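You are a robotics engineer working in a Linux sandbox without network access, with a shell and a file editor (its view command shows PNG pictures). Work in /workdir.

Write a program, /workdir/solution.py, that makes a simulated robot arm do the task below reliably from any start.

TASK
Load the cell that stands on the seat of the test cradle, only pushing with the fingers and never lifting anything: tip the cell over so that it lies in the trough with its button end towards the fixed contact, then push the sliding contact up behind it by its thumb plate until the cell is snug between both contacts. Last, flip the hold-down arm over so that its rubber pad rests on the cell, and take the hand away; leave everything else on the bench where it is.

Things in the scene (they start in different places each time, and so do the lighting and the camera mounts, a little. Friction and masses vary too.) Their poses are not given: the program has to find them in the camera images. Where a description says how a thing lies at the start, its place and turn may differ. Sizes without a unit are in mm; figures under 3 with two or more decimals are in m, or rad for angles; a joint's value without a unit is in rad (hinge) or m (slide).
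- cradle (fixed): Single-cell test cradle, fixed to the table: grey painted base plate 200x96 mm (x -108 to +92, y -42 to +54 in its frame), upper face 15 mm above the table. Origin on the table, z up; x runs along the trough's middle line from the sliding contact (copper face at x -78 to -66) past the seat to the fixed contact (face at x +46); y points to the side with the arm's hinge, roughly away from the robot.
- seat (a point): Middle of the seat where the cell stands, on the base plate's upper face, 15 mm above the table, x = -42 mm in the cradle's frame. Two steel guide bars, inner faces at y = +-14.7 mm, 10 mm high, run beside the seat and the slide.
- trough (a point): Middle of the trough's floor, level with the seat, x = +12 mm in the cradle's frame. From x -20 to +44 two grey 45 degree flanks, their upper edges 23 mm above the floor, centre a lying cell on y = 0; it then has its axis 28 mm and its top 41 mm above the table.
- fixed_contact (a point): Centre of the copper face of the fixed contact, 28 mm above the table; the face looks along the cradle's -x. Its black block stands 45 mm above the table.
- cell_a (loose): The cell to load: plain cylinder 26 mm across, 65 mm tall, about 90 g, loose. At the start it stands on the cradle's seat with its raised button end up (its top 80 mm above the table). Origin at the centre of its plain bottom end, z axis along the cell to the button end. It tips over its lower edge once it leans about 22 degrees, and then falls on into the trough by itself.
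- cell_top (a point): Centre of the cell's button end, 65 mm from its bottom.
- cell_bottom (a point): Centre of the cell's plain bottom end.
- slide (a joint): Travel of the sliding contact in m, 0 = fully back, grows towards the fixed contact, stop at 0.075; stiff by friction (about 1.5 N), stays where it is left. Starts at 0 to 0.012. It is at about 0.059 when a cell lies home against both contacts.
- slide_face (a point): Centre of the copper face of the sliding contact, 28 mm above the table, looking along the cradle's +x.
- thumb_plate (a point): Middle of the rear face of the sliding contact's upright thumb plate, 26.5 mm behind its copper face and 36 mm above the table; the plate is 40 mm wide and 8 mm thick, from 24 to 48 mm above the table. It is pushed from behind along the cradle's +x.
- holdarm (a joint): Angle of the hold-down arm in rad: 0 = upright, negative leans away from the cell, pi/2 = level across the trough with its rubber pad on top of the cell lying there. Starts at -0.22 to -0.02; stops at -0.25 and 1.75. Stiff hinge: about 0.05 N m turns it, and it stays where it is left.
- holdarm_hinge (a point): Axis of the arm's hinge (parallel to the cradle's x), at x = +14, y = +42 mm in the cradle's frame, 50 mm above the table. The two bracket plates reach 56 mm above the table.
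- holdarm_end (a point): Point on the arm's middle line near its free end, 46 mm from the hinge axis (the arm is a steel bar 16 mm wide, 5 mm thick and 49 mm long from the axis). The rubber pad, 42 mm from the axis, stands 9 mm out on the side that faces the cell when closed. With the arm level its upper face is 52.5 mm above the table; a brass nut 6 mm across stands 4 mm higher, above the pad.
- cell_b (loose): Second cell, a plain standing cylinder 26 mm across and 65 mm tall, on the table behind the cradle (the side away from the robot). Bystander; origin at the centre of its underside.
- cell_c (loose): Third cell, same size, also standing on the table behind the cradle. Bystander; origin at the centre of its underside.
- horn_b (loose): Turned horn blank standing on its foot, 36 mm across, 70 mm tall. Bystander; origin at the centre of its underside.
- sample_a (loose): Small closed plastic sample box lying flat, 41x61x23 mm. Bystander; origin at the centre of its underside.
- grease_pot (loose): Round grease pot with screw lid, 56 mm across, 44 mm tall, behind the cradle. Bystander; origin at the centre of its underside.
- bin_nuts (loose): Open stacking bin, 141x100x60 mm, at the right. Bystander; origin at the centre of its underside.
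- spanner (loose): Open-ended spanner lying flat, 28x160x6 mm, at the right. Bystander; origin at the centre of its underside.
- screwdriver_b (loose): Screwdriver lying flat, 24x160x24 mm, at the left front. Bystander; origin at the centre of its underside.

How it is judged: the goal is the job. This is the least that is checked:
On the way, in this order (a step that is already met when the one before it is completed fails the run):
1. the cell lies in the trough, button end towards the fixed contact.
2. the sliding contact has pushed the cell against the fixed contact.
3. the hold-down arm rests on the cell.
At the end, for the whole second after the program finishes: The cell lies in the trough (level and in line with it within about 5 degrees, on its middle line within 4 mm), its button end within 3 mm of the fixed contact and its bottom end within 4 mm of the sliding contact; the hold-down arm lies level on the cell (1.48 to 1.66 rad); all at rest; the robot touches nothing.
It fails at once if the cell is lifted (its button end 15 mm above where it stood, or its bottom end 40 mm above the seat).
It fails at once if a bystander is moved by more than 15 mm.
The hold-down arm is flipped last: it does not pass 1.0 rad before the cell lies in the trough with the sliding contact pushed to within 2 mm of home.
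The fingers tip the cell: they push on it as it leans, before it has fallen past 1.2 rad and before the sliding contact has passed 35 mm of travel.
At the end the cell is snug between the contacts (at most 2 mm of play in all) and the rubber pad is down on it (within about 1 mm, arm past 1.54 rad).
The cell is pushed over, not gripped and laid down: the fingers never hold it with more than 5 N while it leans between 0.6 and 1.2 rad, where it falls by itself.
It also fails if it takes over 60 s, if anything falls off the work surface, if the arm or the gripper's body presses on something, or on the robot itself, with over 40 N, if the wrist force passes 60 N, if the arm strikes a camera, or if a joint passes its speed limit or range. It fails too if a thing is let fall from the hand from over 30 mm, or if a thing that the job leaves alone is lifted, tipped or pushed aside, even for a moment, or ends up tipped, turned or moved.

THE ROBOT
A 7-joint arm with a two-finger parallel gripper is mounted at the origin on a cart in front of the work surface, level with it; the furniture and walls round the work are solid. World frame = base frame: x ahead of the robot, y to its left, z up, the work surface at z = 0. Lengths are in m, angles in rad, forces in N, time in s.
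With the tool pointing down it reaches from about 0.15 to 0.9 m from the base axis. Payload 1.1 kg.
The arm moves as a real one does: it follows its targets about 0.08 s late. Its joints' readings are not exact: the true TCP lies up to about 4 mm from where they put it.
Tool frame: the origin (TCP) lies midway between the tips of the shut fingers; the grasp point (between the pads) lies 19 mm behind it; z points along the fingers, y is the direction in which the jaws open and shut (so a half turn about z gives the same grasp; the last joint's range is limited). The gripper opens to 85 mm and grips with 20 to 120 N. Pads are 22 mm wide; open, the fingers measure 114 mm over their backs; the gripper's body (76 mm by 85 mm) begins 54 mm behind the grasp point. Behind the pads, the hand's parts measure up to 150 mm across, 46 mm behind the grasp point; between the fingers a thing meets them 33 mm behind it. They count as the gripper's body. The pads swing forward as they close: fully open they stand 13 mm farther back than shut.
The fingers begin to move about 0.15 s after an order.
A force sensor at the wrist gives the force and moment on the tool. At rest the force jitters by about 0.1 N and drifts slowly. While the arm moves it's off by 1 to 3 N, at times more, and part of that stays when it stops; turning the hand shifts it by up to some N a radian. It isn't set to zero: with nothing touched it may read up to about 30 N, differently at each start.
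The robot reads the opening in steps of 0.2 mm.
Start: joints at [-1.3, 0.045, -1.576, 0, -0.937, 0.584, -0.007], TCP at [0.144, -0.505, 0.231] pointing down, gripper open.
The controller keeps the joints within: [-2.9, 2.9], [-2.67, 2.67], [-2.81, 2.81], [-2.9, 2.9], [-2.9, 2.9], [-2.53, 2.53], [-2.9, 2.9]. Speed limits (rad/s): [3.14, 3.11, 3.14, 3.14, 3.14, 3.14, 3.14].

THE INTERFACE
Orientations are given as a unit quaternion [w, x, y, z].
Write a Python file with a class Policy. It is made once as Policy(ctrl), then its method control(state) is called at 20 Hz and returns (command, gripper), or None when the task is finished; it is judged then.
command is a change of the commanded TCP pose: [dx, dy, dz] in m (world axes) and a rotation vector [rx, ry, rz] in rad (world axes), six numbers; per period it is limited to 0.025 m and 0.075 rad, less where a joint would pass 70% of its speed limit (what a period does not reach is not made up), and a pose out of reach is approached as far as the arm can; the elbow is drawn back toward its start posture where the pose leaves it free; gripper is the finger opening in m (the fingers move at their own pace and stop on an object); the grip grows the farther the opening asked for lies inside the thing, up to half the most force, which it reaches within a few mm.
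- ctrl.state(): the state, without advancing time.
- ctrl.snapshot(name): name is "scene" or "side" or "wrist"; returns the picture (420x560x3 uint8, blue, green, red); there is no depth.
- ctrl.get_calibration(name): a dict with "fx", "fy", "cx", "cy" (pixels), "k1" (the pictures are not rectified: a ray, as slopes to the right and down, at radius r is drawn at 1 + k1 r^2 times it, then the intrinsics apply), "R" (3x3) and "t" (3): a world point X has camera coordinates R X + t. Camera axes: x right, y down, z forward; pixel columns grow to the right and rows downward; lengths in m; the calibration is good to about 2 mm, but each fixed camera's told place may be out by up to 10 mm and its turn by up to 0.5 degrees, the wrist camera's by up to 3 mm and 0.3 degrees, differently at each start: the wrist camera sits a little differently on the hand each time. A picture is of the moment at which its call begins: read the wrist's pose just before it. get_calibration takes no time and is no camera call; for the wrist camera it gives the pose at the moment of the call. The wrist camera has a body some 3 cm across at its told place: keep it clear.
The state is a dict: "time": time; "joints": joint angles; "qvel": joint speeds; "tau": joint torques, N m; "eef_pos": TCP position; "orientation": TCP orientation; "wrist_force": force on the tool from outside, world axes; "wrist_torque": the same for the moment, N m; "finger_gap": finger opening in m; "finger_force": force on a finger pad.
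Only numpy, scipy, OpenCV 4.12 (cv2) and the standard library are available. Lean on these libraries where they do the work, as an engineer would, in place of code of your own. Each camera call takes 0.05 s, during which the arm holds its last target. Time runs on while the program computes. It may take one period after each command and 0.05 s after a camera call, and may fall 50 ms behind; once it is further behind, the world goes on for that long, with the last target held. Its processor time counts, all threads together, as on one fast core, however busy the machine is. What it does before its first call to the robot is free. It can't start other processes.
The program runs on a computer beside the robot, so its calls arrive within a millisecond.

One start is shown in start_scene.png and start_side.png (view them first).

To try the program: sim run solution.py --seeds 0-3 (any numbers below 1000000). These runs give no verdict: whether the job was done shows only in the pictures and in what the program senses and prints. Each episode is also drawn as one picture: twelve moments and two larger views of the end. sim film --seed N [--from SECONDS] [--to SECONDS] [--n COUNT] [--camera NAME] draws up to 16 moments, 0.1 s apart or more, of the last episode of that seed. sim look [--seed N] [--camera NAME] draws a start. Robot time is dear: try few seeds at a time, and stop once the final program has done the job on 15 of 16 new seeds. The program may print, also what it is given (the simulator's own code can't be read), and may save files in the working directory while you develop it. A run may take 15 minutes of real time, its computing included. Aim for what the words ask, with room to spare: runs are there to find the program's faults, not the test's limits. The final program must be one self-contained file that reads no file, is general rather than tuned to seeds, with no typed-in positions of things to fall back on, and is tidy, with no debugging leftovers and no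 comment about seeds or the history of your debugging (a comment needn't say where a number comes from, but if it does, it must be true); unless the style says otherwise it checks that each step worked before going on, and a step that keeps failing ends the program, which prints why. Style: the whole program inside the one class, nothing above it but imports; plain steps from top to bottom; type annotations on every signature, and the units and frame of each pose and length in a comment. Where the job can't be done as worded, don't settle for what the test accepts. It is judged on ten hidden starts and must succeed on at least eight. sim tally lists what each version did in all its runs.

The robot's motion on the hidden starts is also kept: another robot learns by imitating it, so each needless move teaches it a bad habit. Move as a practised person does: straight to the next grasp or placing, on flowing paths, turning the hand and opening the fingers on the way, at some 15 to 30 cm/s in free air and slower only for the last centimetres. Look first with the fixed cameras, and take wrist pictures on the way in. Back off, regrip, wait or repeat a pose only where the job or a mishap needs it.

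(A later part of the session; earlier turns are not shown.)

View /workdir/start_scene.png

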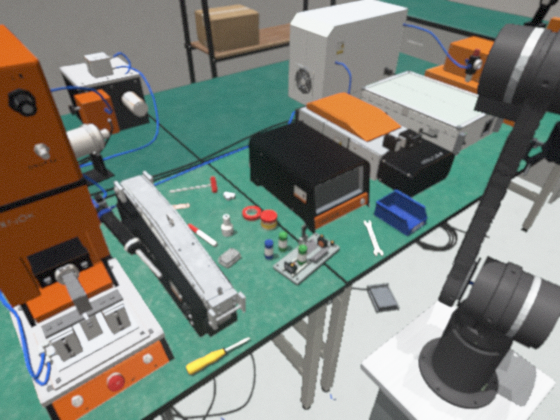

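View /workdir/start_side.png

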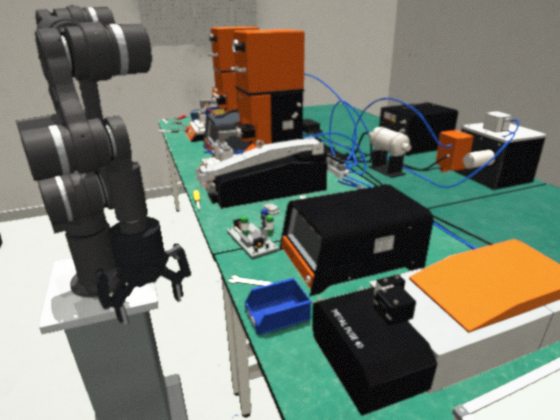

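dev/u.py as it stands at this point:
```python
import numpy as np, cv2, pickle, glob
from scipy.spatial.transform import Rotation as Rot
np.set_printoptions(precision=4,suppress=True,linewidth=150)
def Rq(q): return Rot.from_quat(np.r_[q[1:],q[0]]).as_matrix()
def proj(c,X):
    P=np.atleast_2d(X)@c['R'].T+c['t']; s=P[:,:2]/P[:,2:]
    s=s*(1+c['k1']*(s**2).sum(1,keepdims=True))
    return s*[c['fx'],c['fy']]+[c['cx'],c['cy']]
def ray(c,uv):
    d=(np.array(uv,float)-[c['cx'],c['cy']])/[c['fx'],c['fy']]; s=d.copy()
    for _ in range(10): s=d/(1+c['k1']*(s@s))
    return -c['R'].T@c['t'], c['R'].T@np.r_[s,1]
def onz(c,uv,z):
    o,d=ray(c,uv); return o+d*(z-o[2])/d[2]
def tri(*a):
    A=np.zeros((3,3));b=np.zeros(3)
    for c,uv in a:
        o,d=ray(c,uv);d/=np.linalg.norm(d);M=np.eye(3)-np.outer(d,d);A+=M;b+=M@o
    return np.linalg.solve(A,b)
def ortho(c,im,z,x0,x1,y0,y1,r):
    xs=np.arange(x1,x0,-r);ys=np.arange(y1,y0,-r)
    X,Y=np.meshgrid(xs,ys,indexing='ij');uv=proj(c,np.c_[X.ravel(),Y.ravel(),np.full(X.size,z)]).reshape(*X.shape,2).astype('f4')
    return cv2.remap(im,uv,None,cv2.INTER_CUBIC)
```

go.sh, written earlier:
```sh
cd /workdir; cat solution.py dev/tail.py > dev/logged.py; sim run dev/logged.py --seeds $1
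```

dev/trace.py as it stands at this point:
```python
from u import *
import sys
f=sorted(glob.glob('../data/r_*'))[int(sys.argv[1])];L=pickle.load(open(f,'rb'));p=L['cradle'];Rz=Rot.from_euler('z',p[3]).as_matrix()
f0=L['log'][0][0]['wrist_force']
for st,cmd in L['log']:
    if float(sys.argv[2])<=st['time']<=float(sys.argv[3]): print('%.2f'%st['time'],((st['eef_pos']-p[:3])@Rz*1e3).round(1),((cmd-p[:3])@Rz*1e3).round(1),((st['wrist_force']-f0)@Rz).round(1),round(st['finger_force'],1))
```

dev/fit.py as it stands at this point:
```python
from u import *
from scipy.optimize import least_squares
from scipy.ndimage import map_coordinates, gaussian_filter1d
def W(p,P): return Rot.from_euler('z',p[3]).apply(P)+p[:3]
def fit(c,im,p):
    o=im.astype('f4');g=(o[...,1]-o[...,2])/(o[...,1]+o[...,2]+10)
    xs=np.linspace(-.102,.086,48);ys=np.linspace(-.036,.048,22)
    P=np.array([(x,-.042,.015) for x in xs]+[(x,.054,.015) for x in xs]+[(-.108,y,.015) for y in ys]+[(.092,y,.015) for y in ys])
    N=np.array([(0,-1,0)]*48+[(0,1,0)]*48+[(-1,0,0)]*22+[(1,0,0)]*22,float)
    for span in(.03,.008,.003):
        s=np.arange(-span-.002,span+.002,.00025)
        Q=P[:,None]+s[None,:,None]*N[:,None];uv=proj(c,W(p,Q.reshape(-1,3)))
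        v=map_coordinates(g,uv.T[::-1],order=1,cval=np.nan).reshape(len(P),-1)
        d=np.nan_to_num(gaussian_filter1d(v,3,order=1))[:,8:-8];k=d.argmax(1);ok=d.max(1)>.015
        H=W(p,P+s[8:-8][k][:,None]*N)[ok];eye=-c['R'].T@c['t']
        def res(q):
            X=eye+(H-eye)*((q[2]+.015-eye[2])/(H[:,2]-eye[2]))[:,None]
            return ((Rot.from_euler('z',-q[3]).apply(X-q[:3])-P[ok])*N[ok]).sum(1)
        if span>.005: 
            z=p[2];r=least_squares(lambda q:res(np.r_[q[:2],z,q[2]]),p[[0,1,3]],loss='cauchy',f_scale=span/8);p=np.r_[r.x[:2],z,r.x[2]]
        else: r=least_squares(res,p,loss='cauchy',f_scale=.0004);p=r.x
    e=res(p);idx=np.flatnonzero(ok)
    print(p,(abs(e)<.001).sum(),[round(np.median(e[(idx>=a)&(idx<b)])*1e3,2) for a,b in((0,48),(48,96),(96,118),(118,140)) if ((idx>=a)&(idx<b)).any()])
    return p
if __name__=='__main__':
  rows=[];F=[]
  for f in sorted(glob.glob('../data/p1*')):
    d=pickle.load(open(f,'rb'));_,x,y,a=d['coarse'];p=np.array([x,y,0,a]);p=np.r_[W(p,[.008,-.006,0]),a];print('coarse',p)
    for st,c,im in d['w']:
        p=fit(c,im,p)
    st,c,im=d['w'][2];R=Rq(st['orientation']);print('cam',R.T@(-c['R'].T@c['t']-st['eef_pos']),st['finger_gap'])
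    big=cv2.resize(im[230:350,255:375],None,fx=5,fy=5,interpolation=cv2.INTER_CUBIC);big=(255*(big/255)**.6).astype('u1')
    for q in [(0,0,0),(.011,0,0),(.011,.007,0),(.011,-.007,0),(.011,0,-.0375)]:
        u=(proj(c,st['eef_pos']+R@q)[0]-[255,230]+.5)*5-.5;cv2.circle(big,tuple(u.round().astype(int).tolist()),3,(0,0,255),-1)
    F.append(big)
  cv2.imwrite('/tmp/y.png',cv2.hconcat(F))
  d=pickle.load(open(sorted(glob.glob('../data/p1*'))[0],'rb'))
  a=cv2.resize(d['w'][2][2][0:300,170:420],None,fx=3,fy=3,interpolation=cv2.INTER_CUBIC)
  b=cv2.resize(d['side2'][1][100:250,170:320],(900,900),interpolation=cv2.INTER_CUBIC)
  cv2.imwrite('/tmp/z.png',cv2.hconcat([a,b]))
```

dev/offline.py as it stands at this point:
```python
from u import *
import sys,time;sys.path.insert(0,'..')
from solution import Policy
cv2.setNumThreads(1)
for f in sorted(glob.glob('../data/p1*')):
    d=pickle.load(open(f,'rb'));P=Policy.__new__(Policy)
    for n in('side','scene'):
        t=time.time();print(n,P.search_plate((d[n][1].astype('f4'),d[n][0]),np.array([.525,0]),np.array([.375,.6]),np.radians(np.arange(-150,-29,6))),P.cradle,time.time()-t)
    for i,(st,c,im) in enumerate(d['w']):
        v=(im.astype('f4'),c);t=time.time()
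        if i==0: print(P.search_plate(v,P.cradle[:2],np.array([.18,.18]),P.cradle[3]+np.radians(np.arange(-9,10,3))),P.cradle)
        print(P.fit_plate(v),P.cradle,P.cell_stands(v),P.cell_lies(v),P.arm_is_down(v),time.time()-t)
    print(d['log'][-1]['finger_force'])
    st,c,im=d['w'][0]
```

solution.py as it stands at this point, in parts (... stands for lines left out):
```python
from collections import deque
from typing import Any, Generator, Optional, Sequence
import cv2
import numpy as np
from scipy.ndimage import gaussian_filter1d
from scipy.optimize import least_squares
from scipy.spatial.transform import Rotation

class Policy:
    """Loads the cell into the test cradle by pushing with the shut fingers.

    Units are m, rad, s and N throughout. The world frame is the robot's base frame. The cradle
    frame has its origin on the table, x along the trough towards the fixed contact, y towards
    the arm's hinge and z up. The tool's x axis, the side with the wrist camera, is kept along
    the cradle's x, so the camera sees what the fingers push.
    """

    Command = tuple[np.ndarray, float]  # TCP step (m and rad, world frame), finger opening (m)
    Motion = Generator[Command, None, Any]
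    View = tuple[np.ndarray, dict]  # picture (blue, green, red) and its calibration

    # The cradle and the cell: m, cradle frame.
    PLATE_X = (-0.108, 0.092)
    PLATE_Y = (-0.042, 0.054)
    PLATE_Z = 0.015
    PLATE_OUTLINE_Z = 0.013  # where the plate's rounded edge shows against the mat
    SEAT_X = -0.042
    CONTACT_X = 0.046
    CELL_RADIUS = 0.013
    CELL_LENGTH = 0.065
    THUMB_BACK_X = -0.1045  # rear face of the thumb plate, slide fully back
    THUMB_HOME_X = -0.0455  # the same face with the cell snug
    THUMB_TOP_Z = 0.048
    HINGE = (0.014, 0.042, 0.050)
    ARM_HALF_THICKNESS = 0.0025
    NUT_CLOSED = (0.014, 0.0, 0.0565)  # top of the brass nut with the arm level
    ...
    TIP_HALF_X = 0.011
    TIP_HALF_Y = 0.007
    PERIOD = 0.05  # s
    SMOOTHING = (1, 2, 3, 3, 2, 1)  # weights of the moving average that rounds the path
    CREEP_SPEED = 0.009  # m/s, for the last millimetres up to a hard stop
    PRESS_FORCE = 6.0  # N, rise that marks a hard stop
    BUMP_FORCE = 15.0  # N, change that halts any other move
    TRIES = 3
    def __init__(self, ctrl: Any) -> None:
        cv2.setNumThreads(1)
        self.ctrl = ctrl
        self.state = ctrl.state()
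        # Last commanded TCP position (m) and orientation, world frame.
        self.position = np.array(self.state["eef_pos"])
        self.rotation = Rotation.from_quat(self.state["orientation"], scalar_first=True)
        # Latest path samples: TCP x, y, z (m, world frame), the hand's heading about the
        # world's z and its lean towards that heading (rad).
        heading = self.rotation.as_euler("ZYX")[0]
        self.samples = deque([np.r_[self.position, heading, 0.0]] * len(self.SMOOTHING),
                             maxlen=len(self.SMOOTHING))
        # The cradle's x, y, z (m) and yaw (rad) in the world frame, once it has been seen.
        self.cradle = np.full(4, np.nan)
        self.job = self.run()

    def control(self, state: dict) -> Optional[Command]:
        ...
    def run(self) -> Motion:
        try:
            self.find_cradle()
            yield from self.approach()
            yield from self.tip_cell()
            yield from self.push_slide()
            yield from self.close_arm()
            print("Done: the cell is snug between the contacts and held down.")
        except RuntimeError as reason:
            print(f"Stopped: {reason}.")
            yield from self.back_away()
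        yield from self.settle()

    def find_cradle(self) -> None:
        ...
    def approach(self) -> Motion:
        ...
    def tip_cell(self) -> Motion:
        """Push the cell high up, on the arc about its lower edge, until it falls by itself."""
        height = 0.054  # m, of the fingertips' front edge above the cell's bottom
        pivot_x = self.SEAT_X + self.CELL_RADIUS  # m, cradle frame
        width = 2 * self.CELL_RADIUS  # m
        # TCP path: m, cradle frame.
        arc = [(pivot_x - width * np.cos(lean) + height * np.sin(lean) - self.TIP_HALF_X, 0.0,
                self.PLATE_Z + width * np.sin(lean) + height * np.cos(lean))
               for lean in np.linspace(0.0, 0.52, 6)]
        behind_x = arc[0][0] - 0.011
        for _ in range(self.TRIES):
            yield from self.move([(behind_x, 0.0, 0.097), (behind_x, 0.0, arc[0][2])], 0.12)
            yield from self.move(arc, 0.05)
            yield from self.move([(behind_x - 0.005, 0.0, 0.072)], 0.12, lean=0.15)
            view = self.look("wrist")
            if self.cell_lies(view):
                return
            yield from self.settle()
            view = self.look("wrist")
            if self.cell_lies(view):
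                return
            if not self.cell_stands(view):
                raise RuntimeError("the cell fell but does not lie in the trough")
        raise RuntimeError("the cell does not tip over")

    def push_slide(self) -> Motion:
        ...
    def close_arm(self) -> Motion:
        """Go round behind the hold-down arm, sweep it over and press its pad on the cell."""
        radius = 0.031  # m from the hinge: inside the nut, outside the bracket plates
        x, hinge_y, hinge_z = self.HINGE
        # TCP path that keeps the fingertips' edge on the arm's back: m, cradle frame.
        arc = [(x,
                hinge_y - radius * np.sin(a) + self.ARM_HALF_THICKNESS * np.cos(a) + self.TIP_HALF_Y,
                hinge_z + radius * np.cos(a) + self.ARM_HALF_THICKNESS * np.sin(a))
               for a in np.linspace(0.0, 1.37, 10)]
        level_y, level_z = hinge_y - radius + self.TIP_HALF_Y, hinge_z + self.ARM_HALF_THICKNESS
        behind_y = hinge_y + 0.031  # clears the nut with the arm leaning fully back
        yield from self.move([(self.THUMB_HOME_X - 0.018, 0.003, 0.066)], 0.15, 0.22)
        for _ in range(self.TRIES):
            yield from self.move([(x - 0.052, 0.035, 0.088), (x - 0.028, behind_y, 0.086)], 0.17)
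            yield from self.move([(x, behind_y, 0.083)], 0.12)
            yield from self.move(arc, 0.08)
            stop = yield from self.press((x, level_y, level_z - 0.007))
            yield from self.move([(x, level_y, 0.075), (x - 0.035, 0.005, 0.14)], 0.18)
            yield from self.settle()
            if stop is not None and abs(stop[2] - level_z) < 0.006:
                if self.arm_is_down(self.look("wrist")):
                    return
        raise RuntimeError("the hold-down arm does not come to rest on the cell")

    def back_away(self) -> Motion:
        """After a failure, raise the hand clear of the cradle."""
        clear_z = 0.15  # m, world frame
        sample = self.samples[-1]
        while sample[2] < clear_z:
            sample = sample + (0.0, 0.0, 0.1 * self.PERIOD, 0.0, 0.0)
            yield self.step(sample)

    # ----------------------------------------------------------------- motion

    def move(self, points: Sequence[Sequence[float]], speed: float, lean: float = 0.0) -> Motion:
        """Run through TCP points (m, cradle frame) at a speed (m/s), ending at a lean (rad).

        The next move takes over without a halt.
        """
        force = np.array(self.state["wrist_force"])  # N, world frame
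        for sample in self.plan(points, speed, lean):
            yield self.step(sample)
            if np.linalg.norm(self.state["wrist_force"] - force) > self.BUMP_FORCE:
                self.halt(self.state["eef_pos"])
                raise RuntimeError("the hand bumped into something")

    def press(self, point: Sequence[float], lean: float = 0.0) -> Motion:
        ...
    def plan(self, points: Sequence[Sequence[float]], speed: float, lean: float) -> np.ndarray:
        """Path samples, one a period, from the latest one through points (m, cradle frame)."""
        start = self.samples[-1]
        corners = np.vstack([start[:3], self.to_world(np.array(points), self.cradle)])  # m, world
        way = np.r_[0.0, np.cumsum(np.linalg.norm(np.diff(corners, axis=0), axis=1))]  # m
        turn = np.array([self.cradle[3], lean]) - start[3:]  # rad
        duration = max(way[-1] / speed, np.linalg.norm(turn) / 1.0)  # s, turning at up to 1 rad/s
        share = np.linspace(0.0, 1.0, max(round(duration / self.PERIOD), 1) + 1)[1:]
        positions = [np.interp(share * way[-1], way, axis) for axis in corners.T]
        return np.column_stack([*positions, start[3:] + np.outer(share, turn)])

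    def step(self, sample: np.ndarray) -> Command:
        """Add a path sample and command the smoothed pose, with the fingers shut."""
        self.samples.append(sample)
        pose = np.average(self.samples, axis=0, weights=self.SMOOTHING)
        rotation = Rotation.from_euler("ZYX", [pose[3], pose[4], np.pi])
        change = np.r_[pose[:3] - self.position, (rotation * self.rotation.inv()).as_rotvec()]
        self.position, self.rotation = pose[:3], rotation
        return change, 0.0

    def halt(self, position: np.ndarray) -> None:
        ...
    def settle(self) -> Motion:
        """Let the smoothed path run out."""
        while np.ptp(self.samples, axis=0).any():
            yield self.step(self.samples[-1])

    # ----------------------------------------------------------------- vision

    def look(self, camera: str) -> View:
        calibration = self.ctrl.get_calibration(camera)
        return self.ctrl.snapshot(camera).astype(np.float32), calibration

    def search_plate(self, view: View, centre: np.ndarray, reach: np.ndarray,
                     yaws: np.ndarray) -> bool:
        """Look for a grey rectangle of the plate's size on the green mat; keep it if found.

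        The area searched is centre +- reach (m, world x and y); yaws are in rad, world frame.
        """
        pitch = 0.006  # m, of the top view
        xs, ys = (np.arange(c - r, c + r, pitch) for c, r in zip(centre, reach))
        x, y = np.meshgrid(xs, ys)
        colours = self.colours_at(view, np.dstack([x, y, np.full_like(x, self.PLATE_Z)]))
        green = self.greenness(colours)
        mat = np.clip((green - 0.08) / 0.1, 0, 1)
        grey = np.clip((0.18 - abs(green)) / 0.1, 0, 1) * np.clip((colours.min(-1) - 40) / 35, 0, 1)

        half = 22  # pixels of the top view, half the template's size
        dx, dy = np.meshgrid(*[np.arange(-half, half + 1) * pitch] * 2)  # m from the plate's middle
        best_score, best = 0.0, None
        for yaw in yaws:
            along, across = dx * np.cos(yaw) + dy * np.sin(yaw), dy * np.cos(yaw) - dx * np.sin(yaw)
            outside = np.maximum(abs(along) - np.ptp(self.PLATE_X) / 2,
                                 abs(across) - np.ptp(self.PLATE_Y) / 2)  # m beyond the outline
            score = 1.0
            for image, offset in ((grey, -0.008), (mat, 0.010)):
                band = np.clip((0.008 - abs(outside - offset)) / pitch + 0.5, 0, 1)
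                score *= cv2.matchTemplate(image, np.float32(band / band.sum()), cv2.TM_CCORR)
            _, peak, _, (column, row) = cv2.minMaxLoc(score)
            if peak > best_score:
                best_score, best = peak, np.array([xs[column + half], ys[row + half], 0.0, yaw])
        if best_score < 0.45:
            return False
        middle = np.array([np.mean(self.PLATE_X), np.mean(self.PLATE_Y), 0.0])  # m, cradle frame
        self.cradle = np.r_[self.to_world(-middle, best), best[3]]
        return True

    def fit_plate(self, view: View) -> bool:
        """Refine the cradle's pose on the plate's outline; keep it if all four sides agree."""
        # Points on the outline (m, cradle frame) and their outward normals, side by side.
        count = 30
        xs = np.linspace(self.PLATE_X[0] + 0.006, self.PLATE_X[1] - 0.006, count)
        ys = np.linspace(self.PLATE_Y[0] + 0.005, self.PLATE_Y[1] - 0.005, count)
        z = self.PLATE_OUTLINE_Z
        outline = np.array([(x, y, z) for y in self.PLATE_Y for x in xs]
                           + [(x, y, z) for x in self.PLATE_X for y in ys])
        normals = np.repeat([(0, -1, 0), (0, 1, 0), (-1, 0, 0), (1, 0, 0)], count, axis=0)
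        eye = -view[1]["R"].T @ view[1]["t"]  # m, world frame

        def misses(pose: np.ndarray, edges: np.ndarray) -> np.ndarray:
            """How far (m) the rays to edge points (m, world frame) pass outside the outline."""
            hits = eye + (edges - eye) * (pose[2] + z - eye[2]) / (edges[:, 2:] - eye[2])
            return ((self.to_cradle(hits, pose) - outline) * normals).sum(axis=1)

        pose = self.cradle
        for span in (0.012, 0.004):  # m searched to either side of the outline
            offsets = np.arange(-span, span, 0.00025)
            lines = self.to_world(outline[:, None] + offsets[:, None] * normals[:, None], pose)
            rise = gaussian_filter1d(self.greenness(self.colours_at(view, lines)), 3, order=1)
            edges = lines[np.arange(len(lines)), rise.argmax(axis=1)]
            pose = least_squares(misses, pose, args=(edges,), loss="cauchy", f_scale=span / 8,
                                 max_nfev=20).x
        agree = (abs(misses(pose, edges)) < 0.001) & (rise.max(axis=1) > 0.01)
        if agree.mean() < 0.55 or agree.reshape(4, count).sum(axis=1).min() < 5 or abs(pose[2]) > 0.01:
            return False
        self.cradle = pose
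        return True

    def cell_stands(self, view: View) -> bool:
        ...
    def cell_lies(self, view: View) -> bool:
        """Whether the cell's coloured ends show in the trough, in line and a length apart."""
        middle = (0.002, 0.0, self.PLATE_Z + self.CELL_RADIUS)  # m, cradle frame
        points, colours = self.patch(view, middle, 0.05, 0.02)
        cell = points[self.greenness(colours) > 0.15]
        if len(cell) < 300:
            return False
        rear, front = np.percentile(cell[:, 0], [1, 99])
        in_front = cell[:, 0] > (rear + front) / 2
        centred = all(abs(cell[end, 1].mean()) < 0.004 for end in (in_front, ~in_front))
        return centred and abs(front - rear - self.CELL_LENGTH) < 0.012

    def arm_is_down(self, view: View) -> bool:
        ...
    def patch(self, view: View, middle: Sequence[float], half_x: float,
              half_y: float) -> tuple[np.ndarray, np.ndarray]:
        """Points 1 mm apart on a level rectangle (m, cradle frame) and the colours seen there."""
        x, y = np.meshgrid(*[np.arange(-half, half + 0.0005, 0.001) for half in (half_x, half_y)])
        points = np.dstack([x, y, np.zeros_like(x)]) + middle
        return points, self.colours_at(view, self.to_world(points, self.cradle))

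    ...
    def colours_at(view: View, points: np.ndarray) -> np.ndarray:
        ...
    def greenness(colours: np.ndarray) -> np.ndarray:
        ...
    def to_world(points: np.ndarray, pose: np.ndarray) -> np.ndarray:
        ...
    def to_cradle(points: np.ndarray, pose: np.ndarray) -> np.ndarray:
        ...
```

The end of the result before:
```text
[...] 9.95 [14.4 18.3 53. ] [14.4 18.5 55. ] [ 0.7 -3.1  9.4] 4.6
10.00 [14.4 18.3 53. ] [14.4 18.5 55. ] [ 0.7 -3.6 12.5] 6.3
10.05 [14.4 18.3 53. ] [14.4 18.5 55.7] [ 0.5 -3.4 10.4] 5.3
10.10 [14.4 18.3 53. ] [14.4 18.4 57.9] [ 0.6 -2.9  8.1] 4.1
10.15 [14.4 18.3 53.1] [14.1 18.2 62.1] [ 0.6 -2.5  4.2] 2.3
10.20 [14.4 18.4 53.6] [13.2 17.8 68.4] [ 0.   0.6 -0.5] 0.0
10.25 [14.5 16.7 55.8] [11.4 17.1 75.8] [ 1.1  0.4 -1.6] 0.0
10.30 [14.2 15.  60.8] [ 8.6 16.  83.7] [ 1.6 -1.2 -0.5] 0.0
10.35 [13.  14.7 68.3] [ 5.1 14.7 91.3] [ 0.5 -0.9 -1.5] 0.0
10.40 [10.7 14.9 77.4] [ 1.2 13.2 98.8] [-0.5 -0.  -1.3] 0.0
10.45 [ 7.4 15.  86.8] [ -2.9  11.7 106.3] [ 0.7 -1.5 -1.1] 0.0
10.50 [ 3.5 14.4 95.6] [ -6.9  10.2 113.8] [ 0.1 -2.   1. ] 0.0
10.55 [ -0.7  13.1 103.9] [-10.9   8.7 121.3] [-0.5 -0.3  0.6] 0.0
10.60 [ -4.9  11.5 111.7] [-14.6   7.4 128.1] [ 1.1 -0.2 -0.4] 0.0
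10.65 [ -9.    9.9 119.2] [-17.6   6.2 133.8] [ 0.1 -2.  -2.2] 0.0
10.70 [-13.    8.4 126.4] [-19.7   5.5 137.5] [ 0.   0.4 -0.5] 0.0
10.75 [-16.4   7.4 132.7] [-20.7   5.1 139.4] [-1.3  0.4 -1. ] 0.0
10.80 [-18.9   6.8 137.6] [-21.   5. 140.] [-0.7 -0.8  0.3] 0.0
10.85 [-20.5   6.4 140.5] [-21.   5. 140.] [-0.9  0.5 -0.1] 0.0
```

```bash
cd /workdir; sim film --seed 0 --from 4.2 --to 10.8 --n 16 --camera side;  sim film --seed 0 --from 4.2 --to 10.8 --n 16 --camera wrist; ls -t pics | head -3
```

View /workdir/pics/film_8_0.png

```text
picture: /workdir/pics/part_1_0.png
picture: /workdir/pics/part_2_0.png
part_2_0.png
part_1_0.png
film_8_4.png
```

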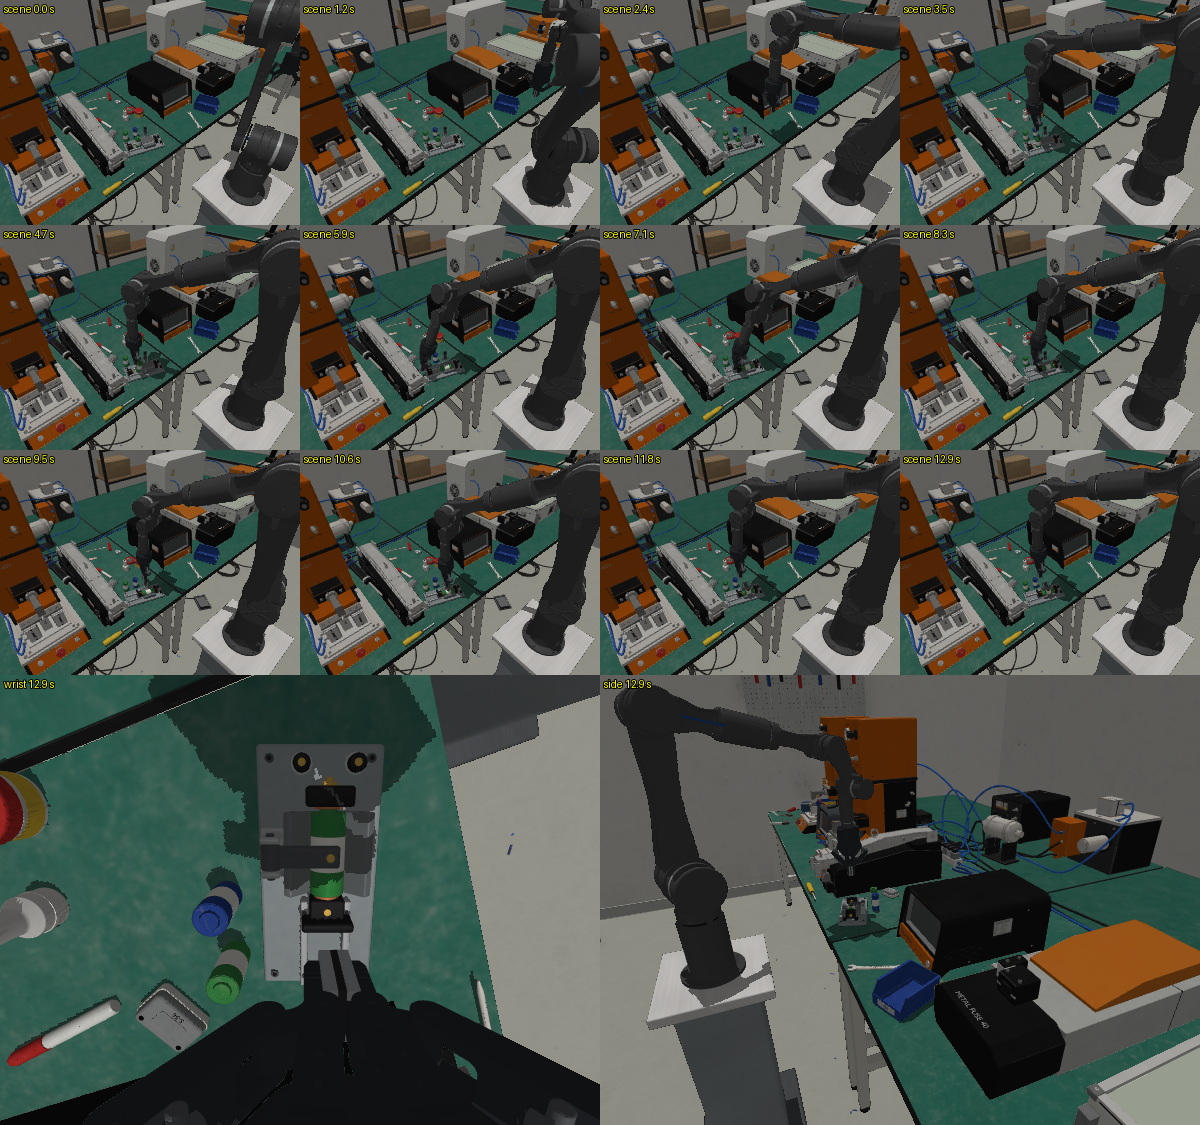

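View /workdir/pics/part_2_0.png

```bash
cd /workdir/dev; cat > ends.py <<'E'
from u import *
import sys;sys.path.insert(0,'..')
from solution import Policy
rows=[]
for f in sorted(glob.glob('../data/r_*'))[-int(sys.argv[1]):]:
    L=pickle.load(open(f,'rb'));V=[v for v in L['views'] if v[0]=='wrist']
    if len(V)<4: continue
    P=Policy.__new__(Policy);P.cradle=L['cradle'].copy();P.seen_z=0;P.fit_plate((V[1][2].astype('f4'),V[1][3]));r=[]
    for v,z in((V[1],.08),(V[2],.028),(V[-1],.028),(V[-1],.0565)):
        x,y=np.meshgrid(np.arange(-.07,.06,.0003),np.arange(.045,-.025,-.0003))
        im=P.colours_at((v[2],v[3]),P.to_world(np.dstack([x,y,x*0+z+P.seen_z]),P.cradle));im=(255*(im/255)**.7).astype('u1')
        for xx in {.08:(-.042,),.028:(-.019,.046),.0565:(.014,)}[z]: im[::4,round((xx+.07)/.0003)]=(0,0,255)
        im[150,::4]=(0,0,255);r.append(im)
    rows.append(cv2.hconcat(r))
    v=(V[2][2].astype('f4'),V[2][3]);pts,c=P.patch(v,(.002,0,.028),.05,.02);cell=pts[P.greenness(c)>.15]
    _,c=P.patch((V[-1][2].astype('f4'),V[-1][3]),P.NUT_CLOSED,.005,.004);b,_,rd=np.moveaxis(c,-1,0)
    print(f[-15:],len(cell),np.percentile(cell[:,0],[1,99]),cell[:,1].mean().round(4),'nut',((rd-b)/(rd+b+10)>.15).sum(),'median',np.median((rd-b)/(rd+b+10)).round(2))
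cv2.imwrite('/tmp/z.png',cv2.vconcat(rows))
E
python3 ends.py 4
python3 -c "
from u import *
d=pickle.load(open(sorted(glob.glob('../data/p1*'))[0],'rb'));c=d['w'][0][1]
print(onz(c,(0,237),0),onz(c,(245,305),0))
d=pickle.load(open(sorted(glob.glob('../data/p1*'))[2],'rb'));c=d['w'][0][1]
cv2.imwrite('/tmp/y.png',ortho(c,d['w'][0][2],0,.3,.7,0,.45,.0006))
"
```

View /tmp/z.png

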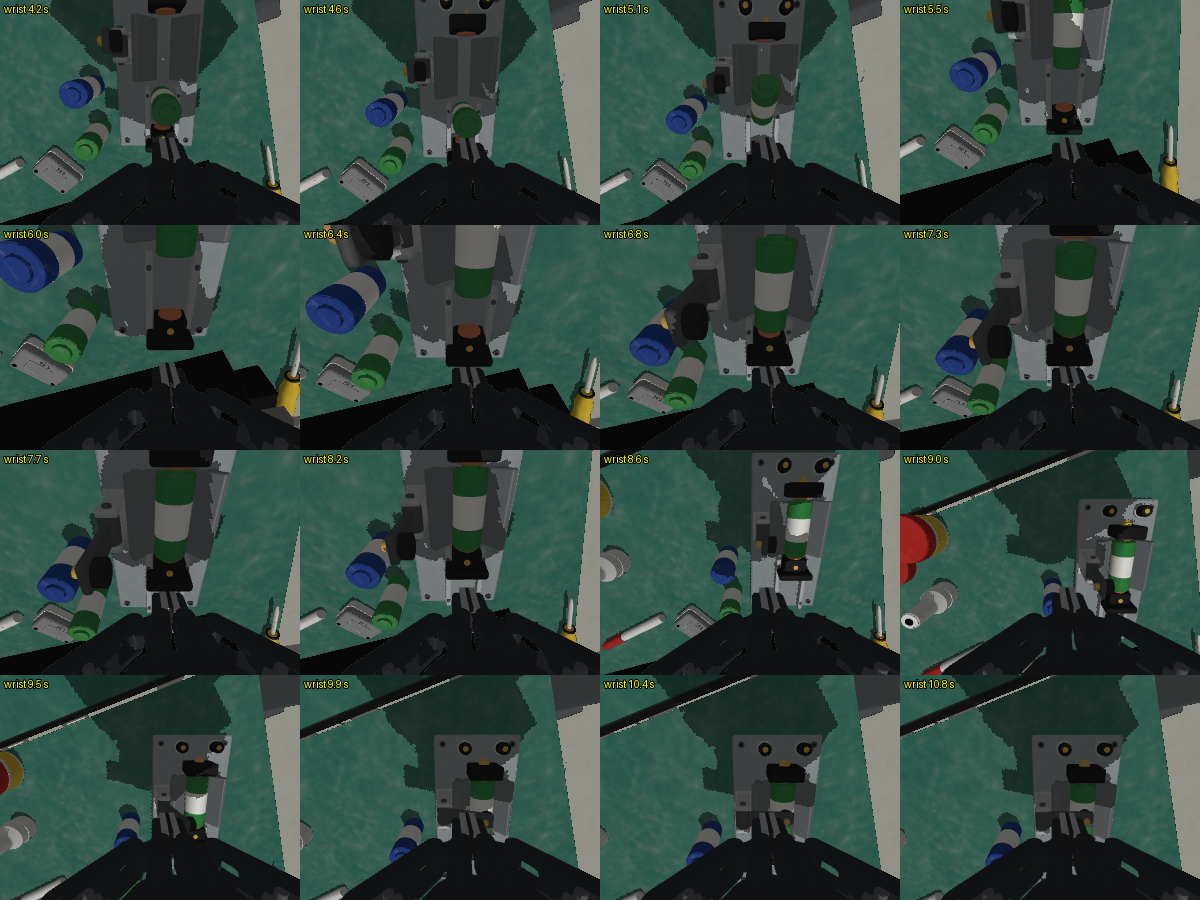

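```text
0.420_0.081.pkl 1033 [-0.0327  0.0357] -0.0005 nut 37 median -0.01
0.458_0.167.pkl 1029 [-0.033  0.035] -0.0008 nut 35 median -0.03
0.487_0.083.pkl 1007 [-0.033  0.035] -0.0005 nut 37 median -0.02
[0.7325 0.3254 0.    ] [0.4376 0.3196 0.    ]
```

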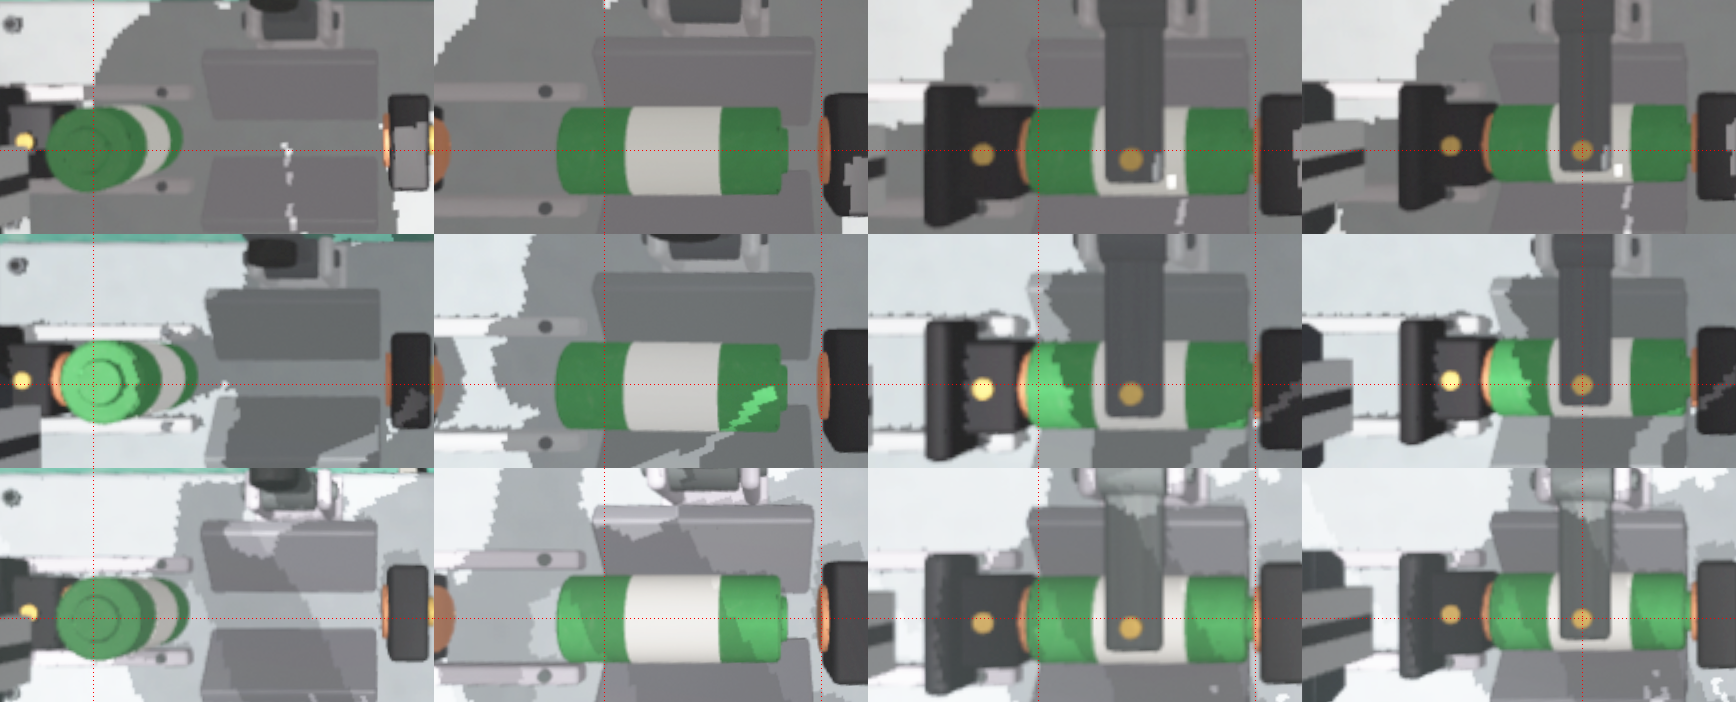

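```bash
cd /workdir; python3 - <<'E'
s=open('solution.py').read()
def rep(a,b):
    global s
    assert s.count(a)==1,a
    s=s.replace(a,b)
rep('''        self.cradle = np.full(4, np.nan)
''','''        self.cradle = np.full(4, np.nan)
        # How much too high (m, world z) the wrist camera sees things, for its mount is not exact.
        self.seen_z = 0.0
''')
rep('''        if agree.mean() < 0.55 or agree.reshape(4, count).sum(axis=1).min() < 5 or abs(pose[2]) > 0.01:
            return False
        self.cradle = pose
''','''        worst_side = agree.reshape(4, count).sum(axis=1).min()
        if agree.mean() < 0.55 or worst_side < 5 or abs(pose[2]) > 0.012:
            return False
        self.cradle, self.seen_z = np.array([pose[0], pose[1], 0.0, pose[3]]), pose[2]
''')
rep("        pose = self.cradle\n","        pose = self.cradle  # x, y, z (m) and yaw (rad), world frame\n")
rep("np.dstack([x, y, np.zeros_like(x)]) + middle","np.dstack([x, y, np.zeros_like(x)]) + middle")
rep("        return points, self.colours_at(view, self.to_world(points, self.cradle))",
"        seen = self.to_world(points, self.cradle) + (0.0, 0.0, self.seen_z)  # m, world frame\n        return points, self.colours_at(view, seen)")
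rep("np.linspace(0.0, 0.52, 6)","np.linspace(0.0, 0.6, 7)")
rep("        behind_x = arc[0][0] - 0.011\n","        behind_x = arc[0][0] - 0.011  # m, TCP in the cradle frame, clear of the standing cell\n")
rep("            yield from self.move([(behind_x - 0.005, 0.0, 0.072)], 0.12, lean=0.15)\n",
"            # The cell falls while the hand is on its way back to the slide.\n            yield from self.move([(behind_x, 0.0, 0.072)], 0.12, lean=0.15)\n")
rep('''            yield from self.back_away()
        yield from self.settle()
''','''            yield from self.back_away()
''')
rep('''            yield self.step(sample)

    # ---------------------------------------------------------------''','''            yield self.step(sample)
        yield from self.settle()

    # ---------------------------------------------------------------''')
rep('''        """Let the smoothed path run out."""
        while np.ptp(self.samples, axis=0).any():
''','''        """Let the smoothed path run out and the arm catch up with it."""
        for _ in range(len(self.SMOOTHING) + 2):
''')
rep('''        arc = [(x,
                hinge_y - radius * np.sin(a) + self.ARM_HALF_THICKNESS * np.cos(a) + self.TIP_HALF_Y,
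                hinge_z + radius * np.cos(a) + self.ARM_HALF_THICKNESS * np.sin(a))
               for a in np.linspace(0.0, 1.37, 10)]
        level_y, level_z = hinge_y - radius + self.TIP_HALF_Y, hinge_z + self.ARM_HALF_THICKNESS
        behind_y = hinge_y + 0.031  # clears the nut with the arm leaning fully back
''','''        arc = [(x, hinge_y - radius * np.sin(angle) + back * np.cos(angle) + self.TIP_HALF_Y,
                hinge_z + radius * np.cos(angle) + back * np.sin(angle))
               for angle in np.linspace(0.0, 1.39, 10)]
        # TCP coordinates (m, cradle frame): on the level arm, and behind it leaning fully back.
        level_y, level_z = hinge_y - radius + self.TIP_HALF_Y, hinge_z + back
        behind_y = hinge_y + 0.031
        # The way round (m, cradle frame) stays above the things that stand behind the cradle.
''')
rep("        x, hinge_y, hinge_z = self.HINGE\n","        back = self.ARM_HALF_THICKNESS  # m from the arm's middle line to its back\n        x, hinge_y, hinge_z = self.HINGE  # m, cradle frame\n")
rep("0.15, 0.22)","0.15, lean=0.22)")
rep("    the cradle's x, so the camera sees what the fingers push.\n","    the cradle's x, so the camera sees what the fingers push. Every point handed to move() or\n    press() is a TCP position in m in the cradle frame, and every speed is in m/s.\n")
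rep("        x, y = np.meshgrid(xs, ys)\n","        x, y = np.meshgrid(xs, ys)  # m, world frame\n")
rep("        cell = points[self.greenness(colours) > 0.15]\n","        cell = points[self.greenness(colours) > 0.15]  # m, cradle frame\n")
rep("        here = " if False else "        start = self.samples[-1]\n","        start = self.samples[-1]  # m and rad, world frame\n")
rep("weights=self.SMOOTHING)\n","weights=self.SMOOTHING)  # m and rad, world frame\n")
rep("            edges = lines[np.arange(len(lines)), rise.argmax(axis=1)]\n","            edges = lines[np.arange(len(lines)), rise.argmax(axis=1)]  # m, world frame\n")
rep("def look(self, camera: str) -> View:\n",'def look(self, camera: str) -> View:\n        """Take a picture, with the camera\'s calibration at that moment."""\n')
rep('"""Points 1 mm apart on a level rectangle (m, cradle frame) and the colours seen there."""','"""Points 1 mm apart on a level rectangle, and the colours the wrist camera sees there.\n\n        The rectangle\'s middle, its half sizes and the points are in m, cradle frame.\n        """')
open('solution.py','w').write(s)
E
awk 'length>102' solution.py; sh dev/go.sh 5-8; cd dev; python3 ends.py 4
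```

View /tmp/z.png

```text
seed 5: ran (12.9 s)
  peaks (forces smoothed over 0.04 s; joint_speed as a share of its limit): {'wrist_N': 11.4, 'joint_speed': 0.27}
  printed:
    search True [ 0.4832  0.1367  0.     -1.6755]
    search True [ 0.48    0.1277  0.     -1.7279]
    fit True [ 0.4796  0.1279  0.     -1.7208]
    fit True [ 0.4798  0.128   0.     -1.721 ]
    lies True 5.25
    press 6.8 7.6 [-62.1   0.9  39.1]
    press 9.45 10.55 [14.6 18.3 51.6]
    Done: the cell is snug between the contacts and held down.
seed 6: ran (12.75 s)
  peaks (forces smoothed over 0.04 s; joint_speed as a share of its limit): {'wrist_N': 12.41, 'joint_speed': 0.27}
  printed:
    search True [ 0.4652  0.0527  0.     -1.6755]
    search True [ 0.4564  0.0493  0.     -1.6755]
    fit True [ 0.4542  0.0461  0.     -1.6557]
    fit True [ 0.4544  0.046   0.     -1.6552]
    lies True 4.95
    press 6.5 7.45 [-59.8   0.5  38.9]
    press 9.3 10.4 [14.4 18.3 51.6]
    Done: the cell is snug between the contacts and held down.
seed 7: ran (13.8 s, 0.05 s of it while the program computed)
  peaks (forces smoothed over 0.04 s; joint_speed as a share of its limit): {'wrist_N': 12.7, 'joint_speed': 0.3}
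  printed:
    search True [ 0.4525  0.1374  0.     -1.7802]
    search True [ 0.4673  0.1285  0.     -1.7279]
    fit True [ 0.4672  0.1291  0.     -1.7574]
    fit True [ 0.4675  0.1291  0.     -1.7575]
    lies True 5.25
    press 6.8 7.85 [-59.5   0.6  39. ]
    press 9.7 10.85 [14.5 18.6 51.6]
    Stopped: the hand bumped into something.
seed 8: ran (13.25 s)
  peaks (forces smoothed over 0.04 s; joint_speed as a share of its limit): {'wrist_N': 12.54, 'joint_speed': 0.25}
  printed:
    search True [ 0.4678  0.1469  0.     -1.3614]
    search True [ 0.4616  0.1479  0.     -1.3614]
    fit True [ 0.4589  0.1531  0.     -1.3688]
    fit True [ 0.459   0.1531  0.     -1.3692]
    lies True 5.3
    press 6.85 7.9 [-58.8   0.2  38.8]
    press 9.75 10.9 [14.4 18.2 51.5]
    Done: the cell is snug between the contacts and held down.
seed 5 drawn, picture: /workdir/pics/film_12_5.png
seed 6 drawn, picture: /workdir/pics/film_12_6.png
seed 7 drawn, picture: /workdir/pics/film_12_7.png
seed 8 drawn, picture: /workdir/pics/film_12_8.png
4 run
0.480_0.128.pkl 1029 [-0.031  0.037] -0.0005 nut 35 median 0.0
0.454_0.046.pkl 1047 [-0.028  0.04 ] -0.0003 nut 35 median -0.03
0.459_0.153.pkl 1005 [-0.03   0.038] 0.0005 nut 38 median 0.02
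```

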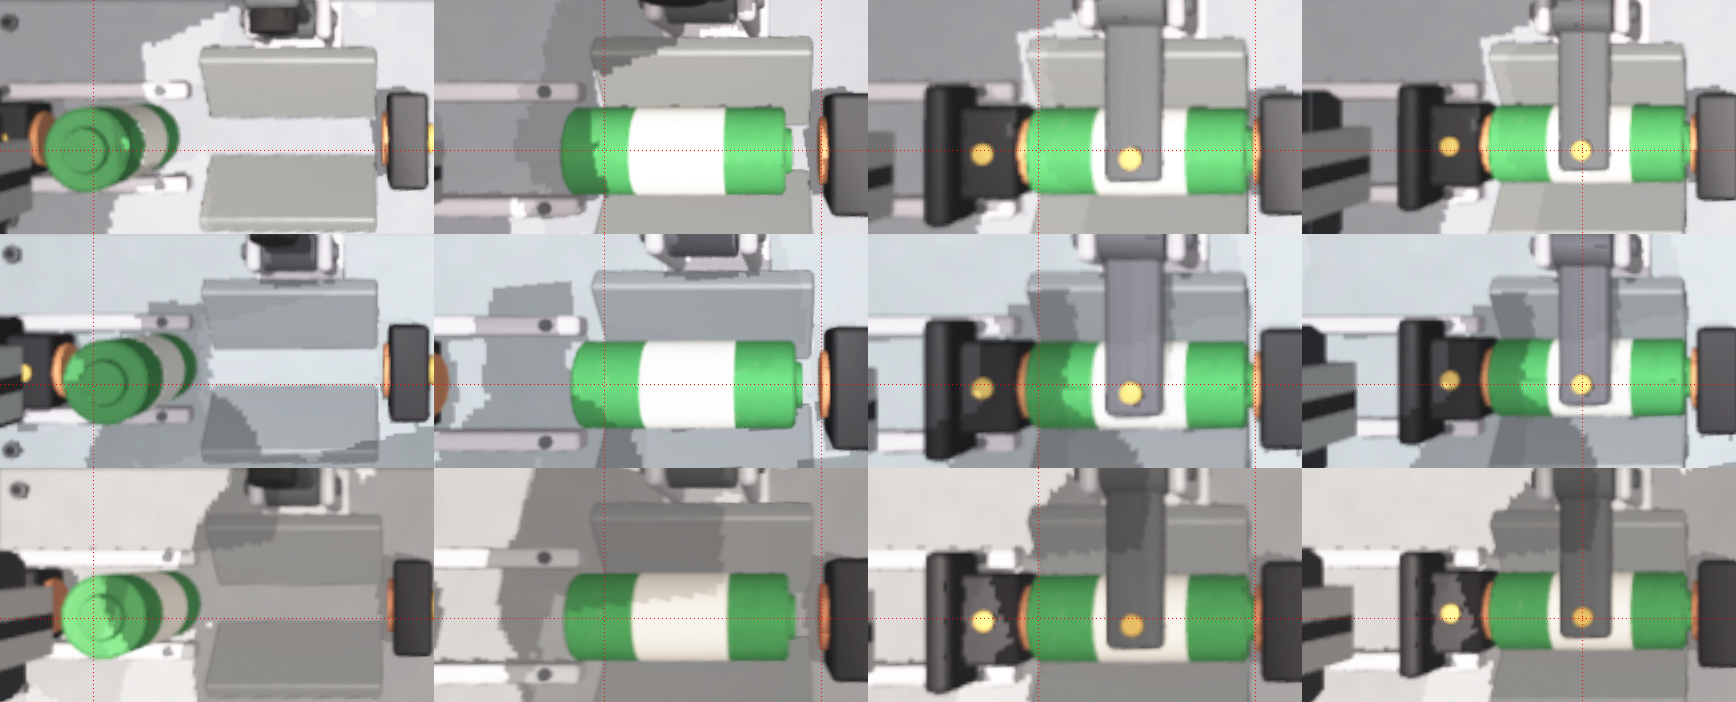

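```bash
cd /workdir; ls data; sim film --seed 6 --from 4.2 --to 5.7 --n 16 --camera wrist; cd dev; for i in -1 -2 -3 -4; do python3 trace.py $i 10.65 11.15 > /tmp/t$i; done; python3 - <<'E'
from u import *
import subprocess
F=sorted(glob.glob('../data/r_*'));i=[k for k,f in enumerate(F) if '0.129' in f][0]
print(subprocess.run(['python3','trace.py',str(i),'10.6','11.2'],capture_output=True,text=True).stdout)
d=pickle.load(open(glob.glob('../data/p0*')[0],'rb'));S=d['scene'][0];D=d['side'][0]
f=lambda u,v:(80+u/3,150+v/3);g=lambda u,v:(130+(u-840)/3,100+v/3)
print(tri((S,f(683,88)),(D,g(1308,295))),tri((S,f(690,238)),(D,g(1277,440))))
E
```

View /workdir/pics/part_3_6.png

```text
p0_1799215803737.pkl
p1_0.430_0.160.pkl
p1_0.438_0.180.pkl
p1_0.454_0.176.pkl
r_1799216368_0.429_0.145.pkl
r_1799216479_0.420_0.081.pkl
r_1799216480_0.458_0.167.pkl
r_1799216480_0.487_0.083.pkl
r_1799216636_0.480_0.128.pkl
r_1799216638_0.454_0.046.pkl
r_1799216640_0.468_0.129.pkl
r_1799216643_0.459_0.153.pkl
picture: /workdir/pics/part_3_6.png
10.60 [14.5 18.6 52.4] [14.  18.4 50.6] [-0.3 -1.6  1.9] 0.9
10.65 [14.5 18.6 52. ] [14.  18.4 50.2] [-0.7 -1.9  2.3] 0.9
10.70 [14.6 18.6 51.6] [14.  18.3 49.8] [-0.2 -2.8  8.5] 4.2
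10.75 [14.5 18.6 51.6] [14.5 18.7 53.5] [ 0.2 -3.5 12.1] 6.0
10.80 [14.5 18.6 51.6] [14.5 18.7 53.5] [ 0.4 -3.8 12.2] 6.1
10.85 [14.5 18.6 51.6] [14.5 18.7 54.3] [ 0.2 -3.7 12.3] 6.1
10.90 [14.5 18.6 51.6] [14.5 18.6 56.5] [ 0.2 -3.6 12.4] 6.1
10.95 [14.6 18.6 51.6] [14.2 18.4 60.8] [-0.1 -2.5  7.8] 4.0
11.00 [14.6 18.6 52. ] [13.3 18.  67.2] [-0.8  1.2 -0.5] 0.0
11.05 [15.1 17.3 53.9] [11.6 17.2 74.7] [-1.1 -0.1 -1.1] 0.0
11.10 [15.5 15.5 58.7] [15.5 15.5 59.1] [-0.1 -0.5 -2.9] 0.0
11.15 [14.4 15.8 65.7] [15.5 15.5 60.4] [-0.1 -2.4  1.6] 0.0
11.20 [13.6 17.6 66.8] [15.5 15.5 62.9] [-0.8 -0.2  1.5] 0.0

[ 0.5706 -0.0661  0.1704] [ 0.5389 -0.0508  0.0028]
```

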